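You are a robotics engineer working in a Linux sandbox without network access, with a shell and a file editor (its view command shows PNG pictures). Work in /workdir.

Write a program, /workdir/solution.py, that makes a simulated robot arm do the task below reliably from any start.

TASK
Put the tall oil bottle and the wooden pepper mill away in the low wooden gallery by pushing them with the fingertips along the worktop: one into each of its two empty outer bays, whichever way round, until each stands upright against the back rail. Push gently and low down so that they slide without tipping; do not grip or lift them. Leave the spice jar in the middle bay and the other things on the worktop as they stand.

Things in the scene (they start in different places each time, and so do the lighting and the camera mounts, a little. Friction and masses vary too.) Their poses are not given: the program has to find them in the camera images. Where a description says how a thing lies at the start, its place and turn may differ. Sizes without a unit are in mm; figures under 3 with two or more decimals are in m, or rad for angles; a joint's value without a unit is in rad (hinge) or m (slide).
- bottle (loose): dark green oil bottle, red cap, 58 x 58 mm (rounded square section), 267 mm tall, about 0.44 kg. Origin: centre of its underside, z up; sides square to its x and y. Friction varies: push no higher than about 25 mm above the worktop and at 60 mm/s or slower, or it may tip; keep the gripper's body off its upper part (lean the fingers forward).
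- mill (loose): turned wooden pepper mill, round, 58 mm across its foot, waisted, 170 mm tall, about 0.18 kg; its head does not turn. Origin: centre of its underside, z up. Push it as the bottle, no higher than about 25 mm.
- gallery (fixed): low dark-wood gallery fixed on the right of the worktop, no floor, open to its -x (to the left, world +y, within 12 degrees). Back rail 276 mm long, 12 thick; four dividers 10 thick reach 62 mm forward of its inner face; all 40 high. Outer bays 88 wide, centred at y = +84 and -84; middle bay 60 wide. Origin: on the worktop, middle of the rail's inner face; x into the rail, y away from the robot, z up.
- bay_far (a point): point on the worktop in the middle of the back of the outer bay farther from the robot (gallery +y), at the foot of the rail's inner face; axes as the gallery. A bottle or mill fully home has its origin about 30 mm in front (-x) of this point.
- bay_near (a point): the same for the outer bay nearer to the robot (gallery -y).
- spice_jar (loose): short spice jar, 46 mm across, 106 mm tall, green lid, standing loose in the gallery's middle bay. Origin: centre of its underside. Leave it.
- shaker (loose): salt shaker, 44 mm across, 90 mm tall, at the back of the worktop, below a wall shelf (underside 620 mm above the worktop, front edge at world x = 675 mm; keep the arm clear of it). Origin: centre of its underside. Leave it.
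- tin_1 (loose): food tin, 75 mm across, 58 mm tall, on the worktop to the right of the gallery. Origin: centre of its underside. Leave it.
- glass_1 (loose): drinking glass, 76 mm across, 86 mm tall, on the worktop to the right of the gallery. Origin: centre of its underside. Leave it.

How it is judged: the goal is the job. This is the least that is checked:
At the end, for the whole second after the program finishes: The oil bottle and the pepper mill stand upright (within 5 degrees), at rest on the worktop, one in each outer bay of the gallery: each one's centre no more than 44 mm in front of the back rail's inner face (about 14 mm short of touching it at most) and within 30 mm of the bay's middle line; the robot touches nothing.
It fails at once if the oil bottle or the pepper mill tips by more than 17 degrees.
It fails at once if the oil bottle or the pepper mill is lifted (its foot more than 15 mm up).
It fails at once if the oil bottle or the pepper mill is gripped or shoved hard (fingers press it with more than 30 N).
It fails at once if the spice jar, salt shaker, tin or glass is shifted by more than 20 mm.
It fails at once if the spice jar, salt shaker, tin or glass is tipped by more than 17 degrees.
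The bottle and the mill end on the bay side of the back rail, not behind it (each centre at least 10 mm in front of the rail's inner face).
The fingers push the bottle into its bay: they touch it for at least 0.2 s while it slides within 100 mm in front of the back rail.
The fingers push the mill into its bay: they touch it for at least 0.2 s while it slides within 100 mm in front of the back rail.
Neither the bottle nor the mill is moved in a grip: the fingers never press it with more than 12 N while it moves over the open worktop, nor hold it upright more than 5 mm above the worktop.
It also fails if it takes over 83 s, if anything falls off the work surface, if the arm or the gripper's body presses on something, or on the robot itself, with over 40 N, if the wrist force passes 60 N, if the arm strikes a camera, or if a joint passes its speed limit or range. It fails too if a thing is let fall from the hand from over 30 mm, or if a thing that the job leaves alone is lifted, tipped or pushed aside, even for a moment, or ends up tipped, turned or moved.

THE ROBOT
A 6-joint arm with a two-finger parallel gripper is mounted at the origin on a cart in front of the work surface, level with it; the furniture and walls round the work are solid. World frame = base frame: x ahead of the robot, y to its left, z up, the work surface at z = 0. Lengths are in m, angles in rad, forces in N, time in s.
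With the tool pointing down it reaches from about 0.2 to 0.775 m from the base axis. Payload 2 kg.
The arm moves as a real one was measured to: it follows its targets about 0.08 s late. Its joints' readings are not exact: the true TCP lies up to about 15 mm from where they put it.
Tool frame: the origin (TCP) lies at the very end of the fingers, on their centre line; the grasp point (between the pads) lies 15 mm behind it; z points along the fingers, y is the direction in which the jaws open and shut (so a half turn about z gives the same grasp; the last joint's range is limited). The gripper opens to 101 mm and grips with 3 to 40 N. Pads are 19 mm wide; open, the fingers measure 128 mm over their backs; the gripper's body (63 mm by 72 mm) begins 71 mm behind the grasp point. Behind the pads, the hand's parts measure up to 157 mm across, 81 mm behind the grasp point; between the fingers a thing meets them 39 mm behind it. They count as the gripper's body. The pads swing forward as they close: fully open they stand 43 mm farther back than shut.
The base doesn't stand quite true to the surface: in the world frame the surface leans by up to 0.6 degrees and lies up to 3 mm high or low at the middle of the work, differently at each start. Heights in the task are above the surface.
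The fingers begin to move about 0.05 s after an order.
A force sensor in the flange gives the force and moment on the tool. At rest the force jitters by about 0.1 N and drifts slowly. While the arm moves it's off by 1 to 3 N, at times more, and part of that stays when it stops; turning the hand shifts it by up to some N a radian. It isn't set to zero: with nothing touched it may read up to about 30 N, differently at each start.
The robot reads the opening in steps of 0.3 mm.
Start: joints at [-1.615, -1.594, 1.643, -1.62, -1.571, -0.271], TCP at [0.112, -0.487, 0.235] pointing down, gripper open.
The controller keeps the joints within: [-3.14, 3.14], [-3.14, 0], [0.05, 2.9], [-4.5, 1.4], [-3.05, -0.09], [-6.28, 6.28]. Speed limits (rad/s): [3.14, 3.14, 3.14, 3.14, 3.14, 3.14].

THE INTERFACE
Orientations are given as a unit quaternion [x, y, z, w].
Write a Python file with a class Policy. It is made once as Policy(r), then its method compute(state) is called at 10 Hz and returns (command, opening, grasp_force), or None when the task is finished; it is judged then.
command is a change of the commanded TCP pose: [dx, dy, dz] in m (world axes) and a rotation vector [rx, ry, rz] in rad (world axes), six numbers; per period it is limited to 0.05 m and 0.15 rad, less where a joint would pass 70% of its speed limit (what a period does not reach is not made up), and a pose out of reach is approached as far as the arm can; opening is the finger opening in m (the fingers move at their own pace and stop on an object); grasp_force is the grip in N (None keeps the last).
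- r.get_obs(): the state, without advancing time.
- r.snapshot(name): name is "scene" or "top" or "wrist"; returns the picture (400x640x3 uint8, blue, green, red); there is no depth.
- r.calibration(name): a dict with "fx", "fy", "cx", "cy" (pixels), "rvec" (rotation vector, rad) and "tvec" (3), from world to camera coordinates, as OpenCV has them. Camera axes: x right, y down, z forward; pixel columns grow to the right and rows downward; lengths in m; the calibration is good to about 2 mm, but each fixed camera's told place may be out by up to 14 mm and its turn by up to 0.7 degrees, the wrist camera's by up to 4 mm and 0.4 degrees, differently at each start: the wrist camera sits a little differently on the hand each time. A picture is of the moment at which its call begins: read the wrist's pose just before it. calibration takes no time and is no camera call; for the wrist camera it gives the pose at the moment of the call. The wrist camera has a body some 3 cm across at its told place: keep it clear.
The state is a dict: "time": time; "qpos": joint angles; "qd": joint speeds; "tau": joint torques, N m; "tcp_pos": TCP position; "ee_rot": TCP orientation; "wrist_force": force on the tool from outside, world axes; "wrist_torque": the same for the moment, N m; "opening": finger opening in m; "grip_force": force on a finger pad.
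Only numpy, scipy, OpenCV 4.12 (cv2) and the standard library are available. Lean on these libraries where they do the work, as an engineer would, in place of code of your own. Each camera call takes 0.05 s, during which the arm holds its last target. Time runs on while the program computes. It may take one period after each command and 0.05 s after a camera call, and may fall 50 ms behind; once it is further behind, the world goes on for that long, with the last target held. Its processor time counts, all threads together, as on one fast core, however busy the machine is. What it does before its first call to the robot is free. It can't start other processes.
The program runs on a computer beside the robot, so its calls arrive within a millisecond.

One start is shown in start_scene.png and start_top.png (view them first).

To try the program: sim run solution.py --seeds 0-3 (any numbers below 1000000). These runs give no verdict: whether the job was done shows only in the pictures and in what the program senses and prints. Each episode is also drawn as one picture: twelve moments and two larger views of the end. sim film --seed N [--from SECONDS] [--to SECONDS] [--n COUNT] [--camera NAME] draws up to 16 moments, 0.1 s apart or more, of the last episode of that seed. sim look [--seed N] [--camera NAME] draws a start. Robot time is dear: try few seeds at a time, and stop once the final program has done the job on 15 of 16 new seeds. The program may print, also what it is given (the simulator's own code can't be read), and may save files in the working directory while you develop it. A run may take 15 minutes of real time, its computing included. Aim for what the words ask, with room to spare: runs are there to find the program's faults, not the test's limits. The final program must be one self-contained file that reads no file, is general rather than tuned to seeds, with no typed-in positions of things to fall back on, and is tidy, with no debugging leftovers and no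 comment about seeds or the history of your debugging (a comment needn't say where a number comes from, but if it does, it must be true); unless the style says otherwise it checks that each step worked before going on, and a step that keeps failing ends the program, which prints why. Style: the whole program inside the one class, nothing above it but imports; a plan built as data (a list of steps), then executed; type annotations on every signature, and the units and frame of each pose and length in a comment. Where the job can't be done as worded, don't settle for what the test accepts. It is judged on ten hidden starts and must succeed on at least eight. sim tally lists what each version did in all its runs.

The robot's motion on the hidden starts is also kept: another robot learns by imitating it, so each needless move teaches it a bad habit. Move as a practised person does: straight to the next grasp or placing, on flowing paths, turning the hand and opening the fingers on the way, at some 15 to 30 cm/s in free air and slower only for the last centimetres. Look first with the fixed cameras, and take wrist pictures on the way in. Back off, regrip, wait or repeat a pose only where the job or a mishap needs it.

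View /workdir/start_scene.png

View /workdir/start_top.png

```bash
cd /workdir; ls -la; sim --help; sim run --help; sim look --help; sim film --help; nproc; python3 -c "import cv2,scipy;print(cv2.__version__,scipy.__version__)"
```

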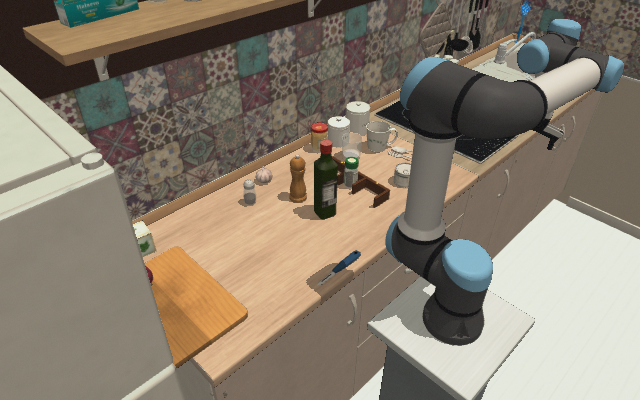

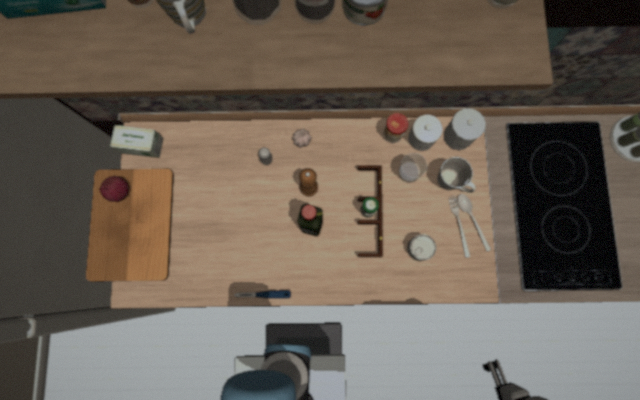

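```text
total 764
drwxr-xr-x  3 agent agent   4096 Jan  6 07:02 .
drwxr-xr-x 23 root  root    4096 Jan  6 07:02 ..
drwxr-xr-x  2 agent agent   4096 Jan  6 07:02 pics
-rw-r--r--  1 agent agent 389605 Jan  1  1970 start_scene.png
-rw-r--r--  1 agent agent 375019 Jan  1  1970 start_top.png
usage: sim [-h] {run,look,film,tally} ...

positional arguments:
  {run,look,film,tally}

options:
  -h, --help            show this help message and exit
usage: sim run [-h] [--seeds SEEDS] [--film] program

positional arguments:
  program

options:
  -h, --help     show this help message and exit
  --seeds SEEDS
  --film
usage: sim look [-h] [--seed SEED] [--camera CAMERA]

options:
  -h, --help       show this help message and exit
  --seed SEED
  --camera CAMERA
usage: sim film [-h] [--seed SEED] [--from START] [--to STOP] [--n N]
                [--camera CAMERA]

options:
  -h, --help       show this help message and exit
  --seed SEED
  --from START
  --to STOP
  --n N
  --camera CAMERA
4
4.12.0 1.16.1
```

```bash
cd /workdir; for s in 0 1 2 3 4 5 6 7; do sim look --seed $s --camera top; sim look --seed $s --camera scene; done; sim look --seed 0 --camera wrist; ls -la pics; sim tally
```

```text
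picture: /workdir/pics/look_1.png
picture: /workdir/pics/look_2.png
picture: /workdir/pics/look_3.png
picture: /workdir/pics/look_4.png
picture: /workdir/pics/look_5.png
picture: /workdir/pics/look_6.png
picture: /workdir/pics/look_7.png
picture: /workdir/pics/look_8.png
picture: /workdir/pics/look_9.png
picture: /workdir/pics/look_10.png
picture: /workdir/pics/look_11.png
picture: /workdir/pics/look_12.png
picture: /workdir/pics/look_13.png
picture: /workdir/pics/look_14.png
picture: /workdir/pics/look_15.png
picture: /workdir/pics/look_16.png
picture: /workdir/pics/look_17.png
total 6376
drwxr-xr-x 2 agent agent   4096 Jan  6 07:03 .
drwxr-xr-x 3 agent agent   4096 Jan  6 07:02 ..
-rw-r--r-- 1 agent agent 371852 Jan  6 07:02 look_1.png
-rw-r--r-- 1 agent agent 380490 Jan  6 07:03 look_10.png
-rw-r--r-- 1 agent agent 379810 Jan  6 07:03 look_11.png
-rw-r--r-- 1 agent agent 389055 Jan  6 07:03 look_12.png
-rw-r--r-- 1 agent agent 375644 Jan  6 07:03 look_13.png
-rw-r--r-- 1 agent agent 387693 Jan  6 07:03 look_14.png
-rw-r--r-- 1 agent agent 379276 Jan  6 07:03 look_15.png
-rw-r--r-- 1 agent agent 381501 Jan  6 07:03 look_16.png
-rw-r--r-- 1 agent agent 381791 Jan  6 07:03 look_17.png
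-rw-r--r-- 1 agent agent 381158 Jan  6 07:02 look_2.png
-rw-r--r-- 1 agent agent 373938 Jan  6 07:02 look_3.png
-rw-r--r-- 1 agent agent 387405 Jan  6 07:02 look_4.png
-rw-r--r-- 1 agent agent 378835 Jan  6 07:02 look_5.png
-rw-r--r-- 1 agent agent 398046 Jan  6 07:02 look_6.png
-rw-r--r-- 1 agent agent 375924 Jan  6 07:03 look_7.png
-rw-r--r-- 1 agent agent 388361 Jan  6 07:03 look_8.png
-rw-r--r-- 1 agent agent 378126 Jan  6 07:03 look_9.png
no runs yet
```

```bash
cd /workdir; cat > m.py <<'E'
import cv2,numpy as np
T=[cv2.resize(cv2.imread(f'pics/look_{2*i+1}.png')[90:320,200:500],None,fx=1.7,fy=1.7,interpolation=cv2.INTER_CUBIC) for i in range(8)]
cv2.imwrite('t.png',np.vstack([np.hstack(T[:4]),np.hstack(T[4:])]))
T=[cv2.resize(cv2.imread(f'pics/look_{2*i+2}.png')[90:320,200:500],None,fx=1.7,fy=1.7,interpolation=cv2.INTER_CUBIC) for i in range(8)]
cv2.imwrite('s.png',np.vstack([np.hstack(T[:4]),np.hstack(T[4:])]))
E
python3 m.py
```

View /workdir/t.png

View /workdir/s.png

View /workdir/pics/look_17.png

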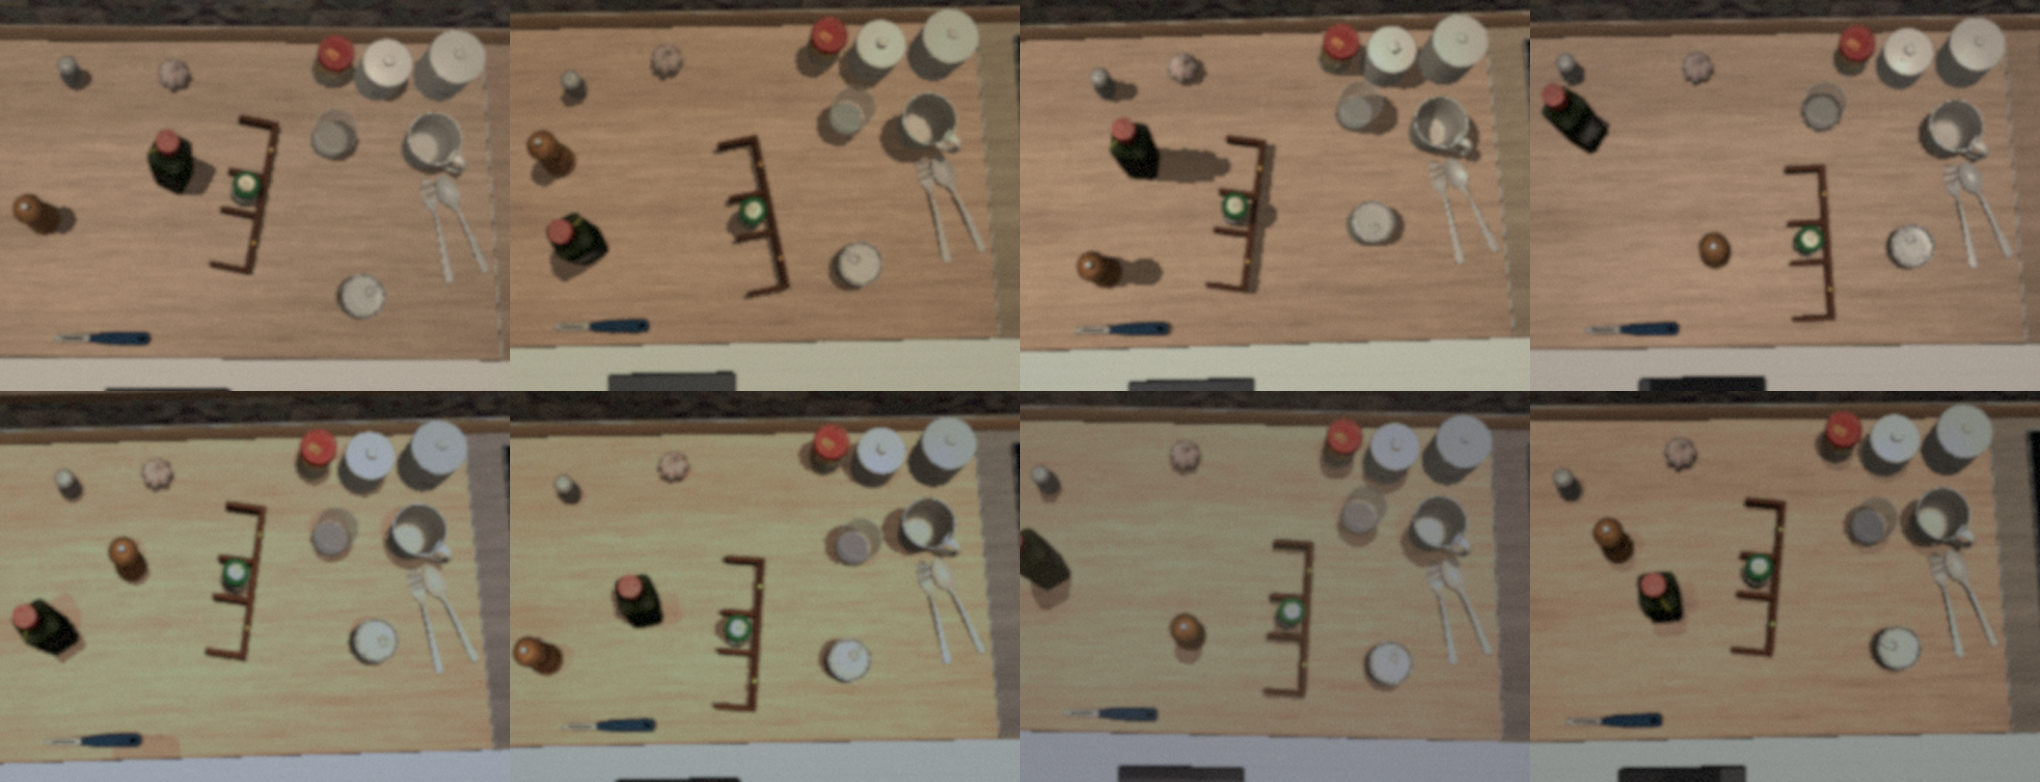

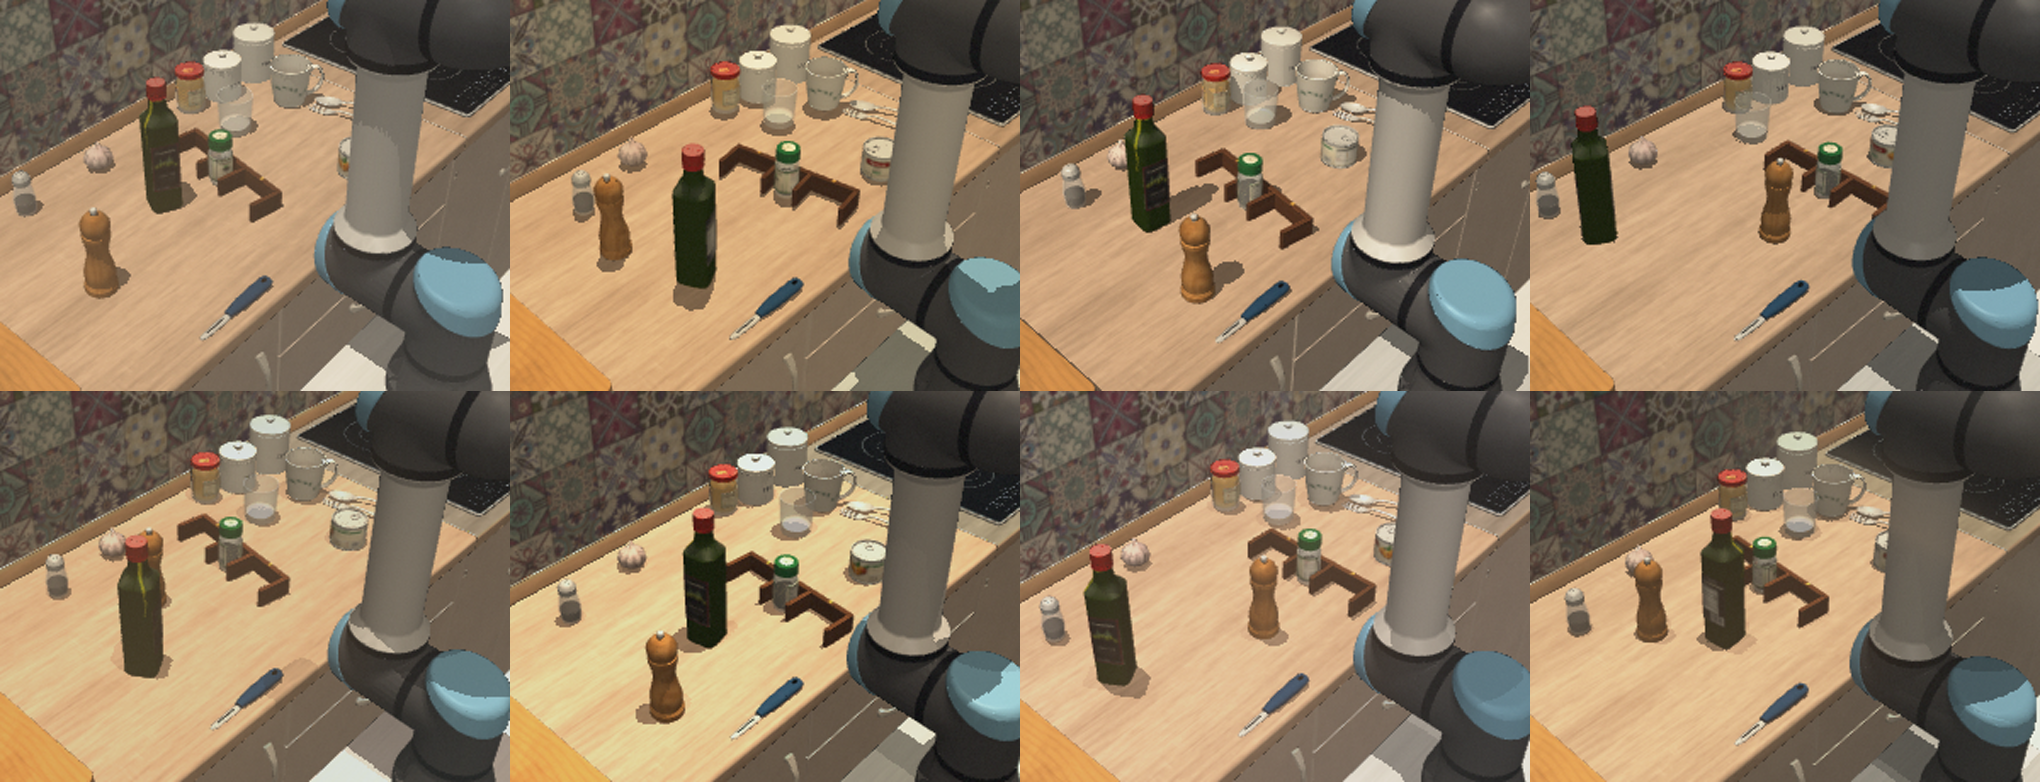

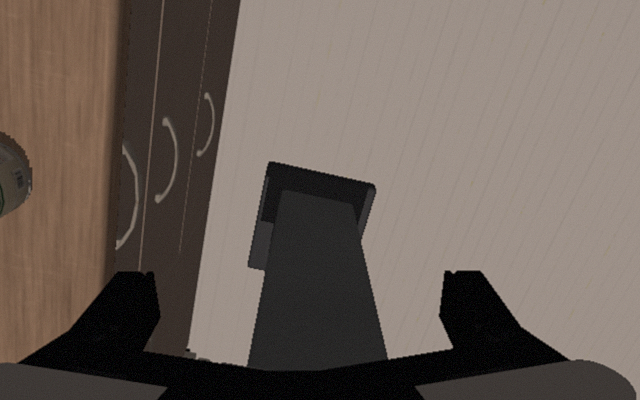

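```bash
cd /workdir; mkdir -p d; cat > probe.py <<'E'
import numpy as np, pickle, time, os
class Policy:
    def __init__(s,r):
        s.r=r
    def compute(s,st):
        r=s.r; D={'st':st}
        for n in ('top','scene','wrist'):
            D['c_'+n]=r.calibration(n); D[n]=r.snapshot(n)
        k=len(os.listdir('d'))
        pickle.dump(D,open(f'd/p{k}.pk','wb'))
        print(k,st); print({n:D['c_'+n] for n in ('top','scene','wrist')})
        return None
E
sim run probe.py --seeds 0-1; ls d
```

```text
seed 0: ran (1.45 s)
  peaks (forces smoothed over 0.04 s; joint_speed as a share of its limit): {'wrist_N': 0.02, 'joint_speed': 0.0}
  printed:
    1 {'time': 0.0, 'qpos': array([-1.615308, -1.5939  ,  1.643412, -1.6203  , -1.5708  , -0.27132 ]), 'qd': array([ 0.00049806, -0.00053842, -0.00249775, -0.00056537, -0.001884  ,
            0.0002991 ]), 'tau': array([-6.52155184e-02, -2.14530580e+01, -2.24807055e+01, -2.38803421e+00,
           -1.24178352e-02,  4.80179220e-03]), 'tcp_pos': array([ 0.11243192, -0.48718408,  0.23498797]), 'ee_rot': array([ 7.82581862e-01, -6.22547692e-01, -3.93111107e-06, -2.29201941e-06]), 'wrist_force': array([  4.79326874,   8.79946361, -14.71274278]), 'wrist_torque': array([ 0.29785438, -0.02557964,  0.08270302]), 'grip_force': 0.0, 'opening': 0.10065}
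    {'top': {'fx': 439.117075758928, 'fy': 439.117075758928, 'cx': 320.8578331843323, 'cy': 199.4031510000425, 'rvec': array([ 2.12466449, -2.13196938,  0.18275123]), 'tvec': array([-0.09935531,  0.59393152,  1.25243619])}, 'scene': {'fx': 486.56069089614846, 'fy': 486.56069089614846, 'cx': 325.4366320453764, 'cy': 194.49374467714043, 'rvec': array([ 0.90218817, -2.38879137,  1.15467215]), 'tvec': array([0.31886045, 0.30388913, 1.22970886])}, 'wrist': {'fx': 424.8335345780581, 'fy': 424.8335345780581, 'cx': 314.98631738711407, 'cy': 204.79413960628838, 'rvec': array([-0.34575697,  3.02471431,  0.58152772]), 'tvec': array([-0.00645698,  0.39096624,  0.59448413])}}
seed 1: ran (1.45 s)
  peaks (forces smoothed over 0.04 s; joint_speed as a share of its limit): {'wrist_N': 0.02, 'joint_speed': 0.0}
  printed:
    0 {'time': 0.0, 'qpos': array([-1.615296, -1.5939  ,  1.6434  , -1.6203  , -1.5708  , -0.271296]), 'qd': array([-0.00027624,  0.00040818, -0.0014974 , -0.00011081,  0.00175652,
            0.00153755]), 'tau': array([ 2.11856958e-01, -2.17371923e+01, -2.24544477e+01, -2.37478586e+00,
            1.42662113e-02,  1.12612115e-02]), 'tcp_pos': array([ 0.11243758, -0.48718696,  0.23499387]), 'ee_rot': array([ 7.82578127e-01, -6.22552387e-01, -4.08413642e-07,  2.56503726e-06]), 'wrist_force': array([ 1.19622932, -8.68339061, -3.80182843]), 'wrist_torque': array([ 0.02488943, -0.00421014,  0.03188458]), 'grip_force': 0.0, 'opening': 0.10065}
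    {'top': {'fx': 439.117075758928, 'fy': 439.117075758928, 'cx': 320.8578331843323, 'cy': 199.4031510000425, 'rvec': array([ 2.12714625, -2.16768218,  0.15445759]), 'tvec': array([-0.09729567,  0.55409729,  1.25829329])}, 'scene': {'fx': 486.56069089614846, 'fy': 486.56069089614846, 'cx': 325.4366320453764, 'cy': 194.49374467714043, 'rvec': array([ 0.96599899, -2.3617942 ,  1.16229196]), 'tvec': array([0.36599093, 0.31879779, 1.21829745])}, 'wrist': {'fx': 424.8335345780581, 'fy': 424.8335345780581, 'cx': 314.98631738711407, 'cy': 204.79413960628838, 'rvec': array([-0.34575703,  3.02471428,  0.58152776]), 'tvec': array([-0.00645191,  0.39096605,  0.59448696])}}
2 run
p0.pk
p1.pk
```

```bash
cd /workdir; cat > a.py <<'E'
import pickle,numpy as np,cv2
from scipy.spatial.transform import Rotation as R
np.set_printoptions(precision=4,suppress=True)
for k in (0,1):
    D=pickle.load(open(f'd/p{k}.pk','rb'))
    for n in ('top','scene','wrist'):
        c=D['c_'+n]; Rm=R.from_rotvec(c['rvec']).as_matrix(); C=-Rm.T@c['tvec']
        print(n,C,Rm[2])
    Rt=R.from_quat(D['st']['ee_rot']).as_matrix()
    print(Rt); print('cam in tool',Rt.T@(C-D['st']['tcp_pos'])); print(Rt.T@Rm.T)
    # rectified top
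    c=D['c_top'];xs=np.arange(0.95,0.15,-.001);ys=np.arange(.6,-.6,-.001)
    P=np.stack(np.broadcast_arrays(xs[:,None],ys[None],0.),-1).reshape(-1,3)
    K=np.array([[c['fx'],0,c['cx']],[0,c['fy'],c['cy']],[0,0,1]])
    uv=cv2.projectPoints(P,c['rvec'],c['tvec'],K,None)[0].reshape(len(xs),len(ys),2).astype('f4')
    im=cv2.remap(D['top'],uv,None,cv2.INTER_CUBIC)
    for x in range(0,800,100): cv2.line(im,(0,x+50),(1200,x+50),(255,255,0),1);cv2.putText(im,f'{.9-x/1000:.1f}',(0,x+50),0,.5,(0,255,255))
    for y in range(0,1200,100): cv2.line(im,(y,0),(y,800),(255,255,0),1);cv2.putText(im,f'{.6-y/1000:.1f}',(y,20),0,.5,(0,255,255))
    cv2.imwrite(f'r{k}.png',im)
E
python3 a.py
```

View /workdir/r0.png

```text
top [ 0.3672 -0.1052  1.3243] [ 0.1425 -0.002  -0.9898]
scene [-0.2812  0.8056  0.9959] [ 0.5566 -0.5645 -0.6096]
wrist [ 0.125  -0.57    0.4072] [-0.083   0.3613 -0.9287]
[[ 0.2249 -0.9744 -0.    ]
 [-0.9744 -0.2249 -0.    ]
 [ 0.      0.     -1.    ]]
cam in tool [ 0.0835  0.0064 -0.1722]
[[ 0.0007 -0.9287 -0.3707]
 [ 1.      0.0009 -0.0004]
 [ 0.0007 -0.3707  0.9287]]
top [ 0.3666 -0.1057  1.3363] [ 0.174   0.0033 -0.9847]
scene [-0.3088  0.7787  1.0022] [ 0.5413 -0.5753 -0.6132]
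wrist [ 0.125  -0.57    0.4072] [-0.083   0.3613 -0.9287]
[[ 0.2249 -0.9744 -0.    ]
 [-0.9744 -0.2249  0.    ]
 [-0.      0.     -1.    ]]
cam in tool [ 0.0835  0.0064 -0.1722]
[[ 0.0007 -0.9287 -0.3707]
 [ 1.      0.0009 -0.0004]
 [ 0.0007 -0.3707  0.9287]]
```

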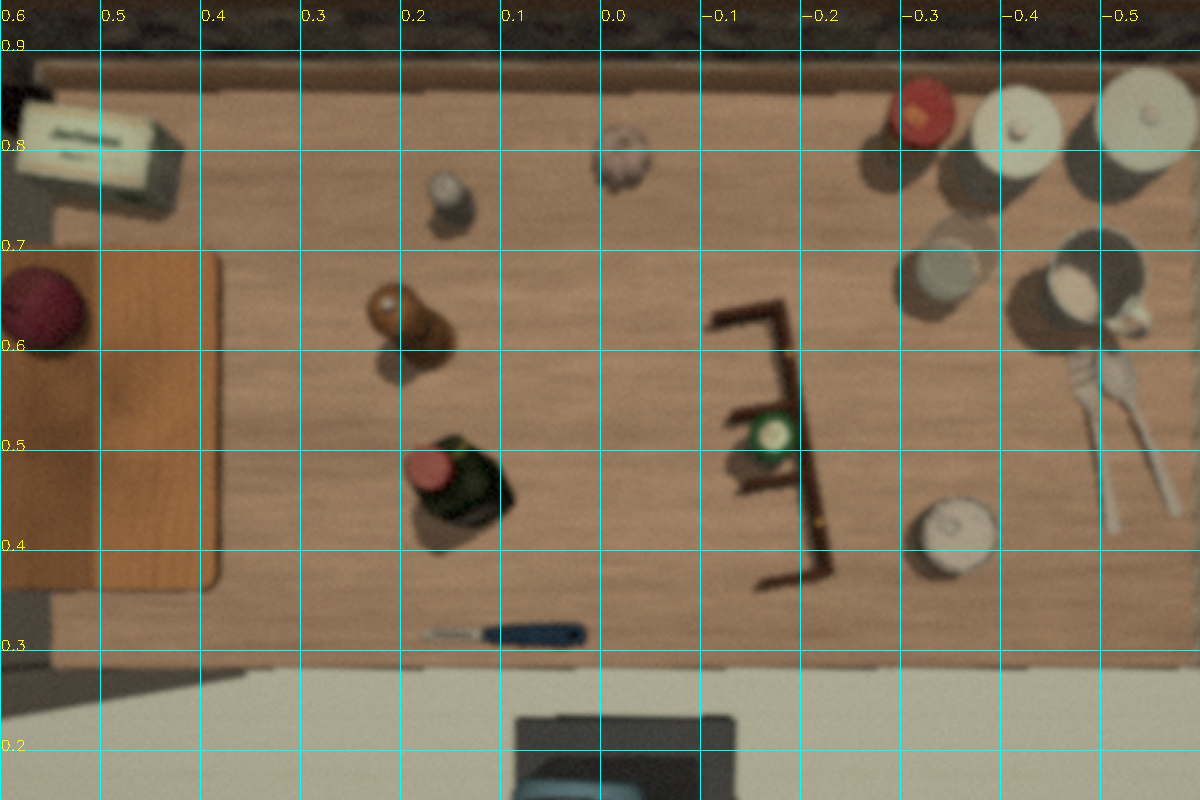

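```bash
cd /workdir; mkdir -p L; time (for s in $(seq 0 39); do for c in top wrist; do p=$(sim look --seed $s --camera $c | awk '{print $2}'); mv $p L/${c}_$s.png; done; done); cat > m.py <<'E'
import cv2,numpy as np
T=[cv2.resize(cv2.imread(f'L/top_{i}.png')[110:310,180:420],None,fx=1.05,fy=1.05,interpolation=cv2.INTER_CUBIC) for i in range(40)]
cv2.imwrite('t.png',np.vstack([np.hstack(T[i*8:i*8+8]) for i in range(5)]))
T=[cv2.resize(np.hstack([cv2.imread(f'L/wrist_{i}.png')[250:350,90:190],cv2.imread(f'L/wrist_{i}.png')[250:350,420:520]]),None,fx=2,fy=2,interpolation=cv2.INTER_CUBIC) for i in range(20)]
cv2.imwrite('s.png',np.vstack([np.hstack(T[i*4:i*4+4]) for i in range(5)]))
E
python3 m.py
```

View /workdir/t.png

View /workdir/s.png

```text

real	3m25.932s
user	0m3.196s
sys	0m1.172s
```

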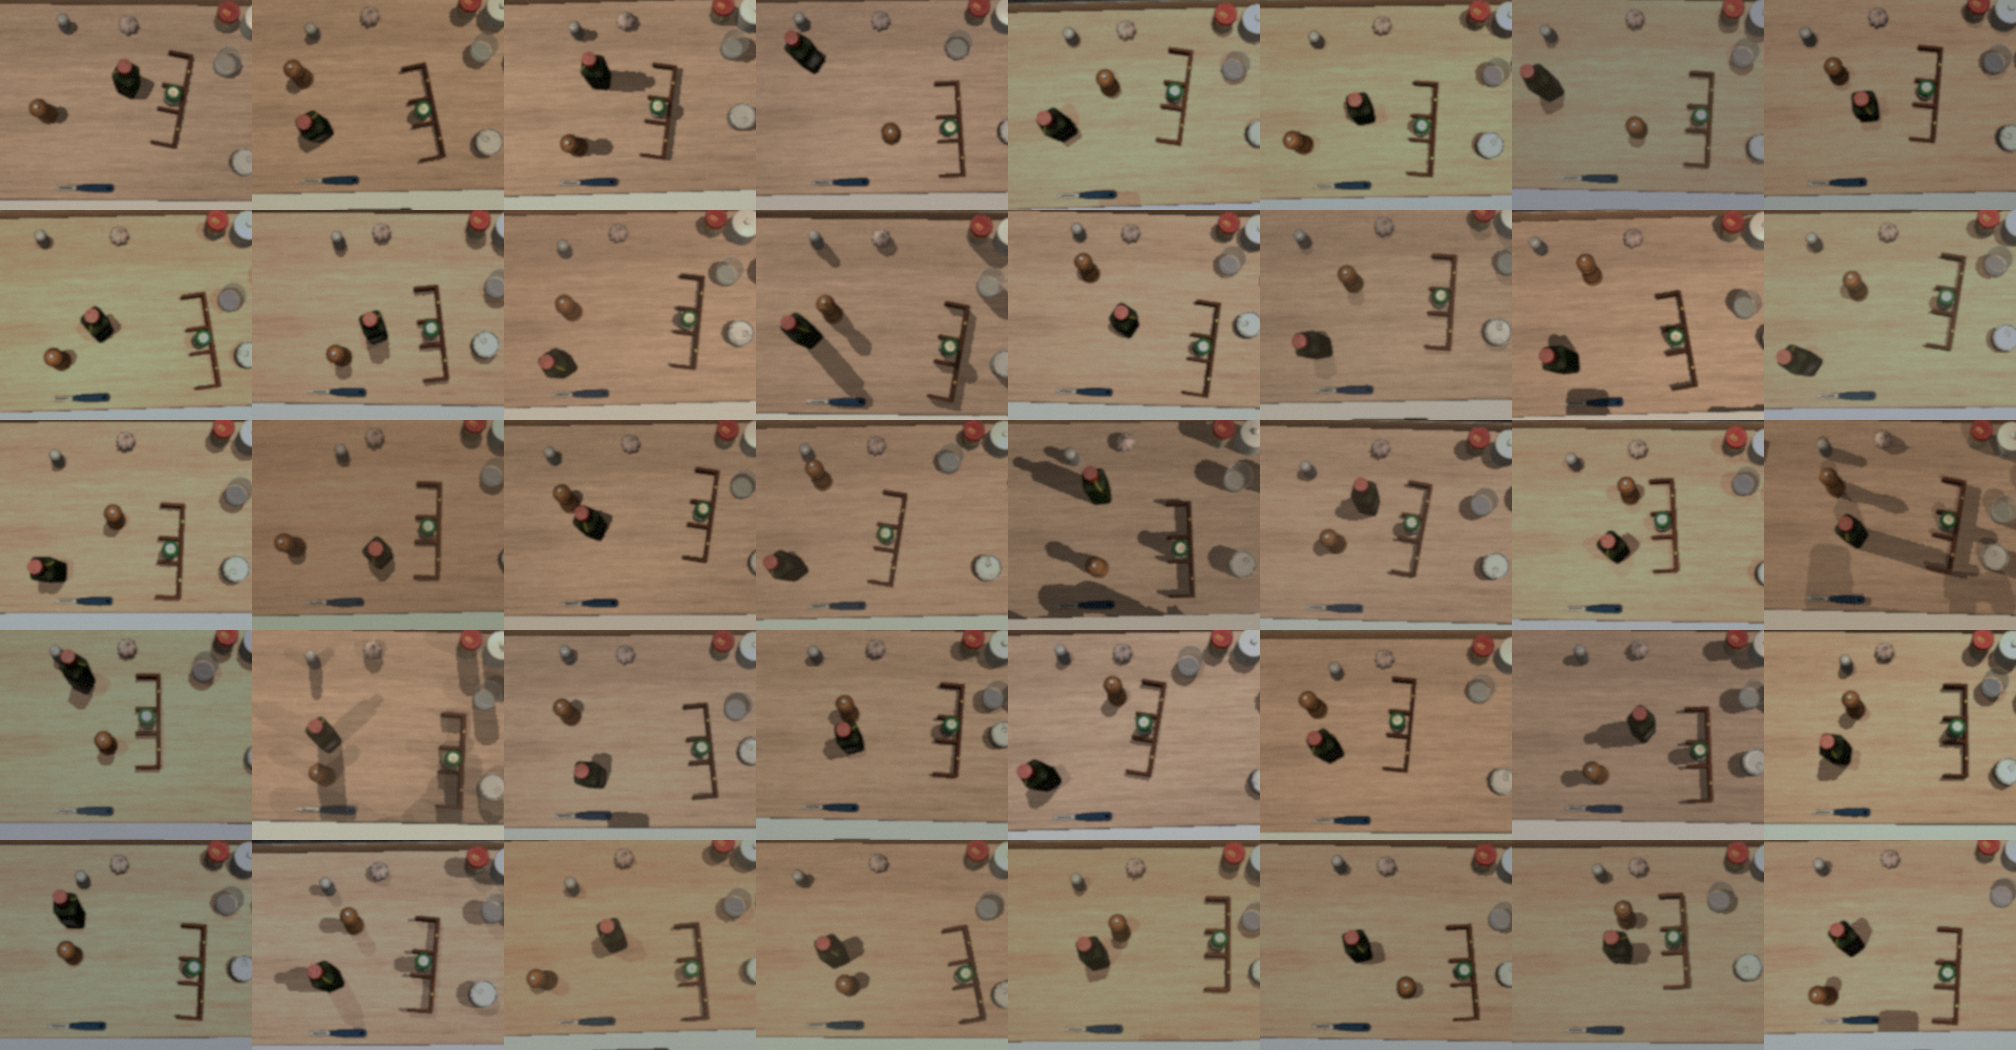

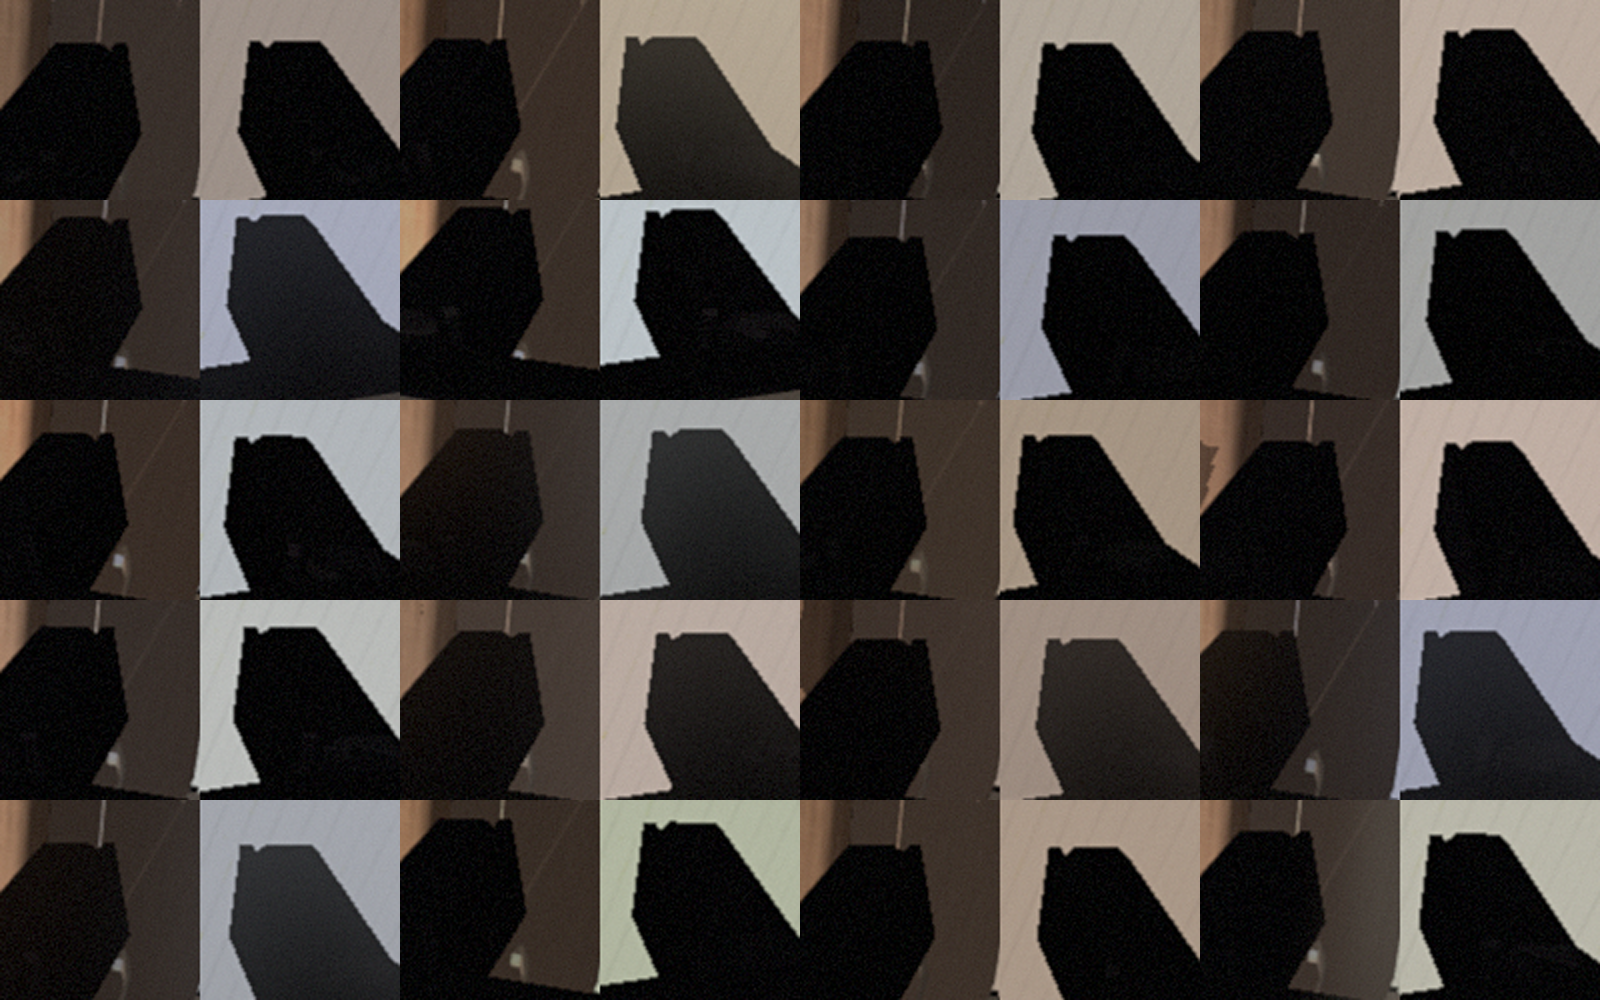

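```bash
cd /workdir; cat > a.py <<'E'
import pickle,numpy as np,cv2
from scipy.spatial.transform import Rotation as R
np.set_printoptions(precision=4,suppress=True)
D=pickle.load(open('d/p1.pk','rb'))
def fk(q,d=[.1625,0,0,.1333,.0997,.0996],a=[0,-.425,-.3922,0,0,0]):
    al=[np.pi/2,0,0,np.pi/2,-np.pi/2,0];T=np.eye(4)
    for i in range(6):
        c,s,ca,sa=np.cos(q[i]),np.sin(q[i]),np.cos(al[i]),np.sin(al[i])
        T=T@np.array([[c,-s*ca,s*sa,a[i]*c],[s,c*ca,-c*sa,a[i]*s],[0,sa,ca,d[i]],[0,0,0,1]])
    return T
print(fk(D['st']['qpos']),D['st']['tcp_pos'])
ims=[]
for k in (0,1):
    D=pickle.load(open(f'd/p{k}.pk','rb'))
    ims.append(cv2.resize(D['scene'][120:280,230:430],None,fx=5,fy=5,interpolation=cv2.INTER_CUBIC))
cv2.imwrite('s.png',np.hstack(ims))
E
python3 a.py
```

View /workdir/s.png

```text
[[ 0.9744  0.2249  0.     -0.1117]
 [ 0.2249 -0.9744 -0.      0.4871]
 [ 0.      0.     -1.      0.4684]
 [ 0.      0.      0.      1.    ]] [ 0.1124 -0.4872  0.235 ]
```

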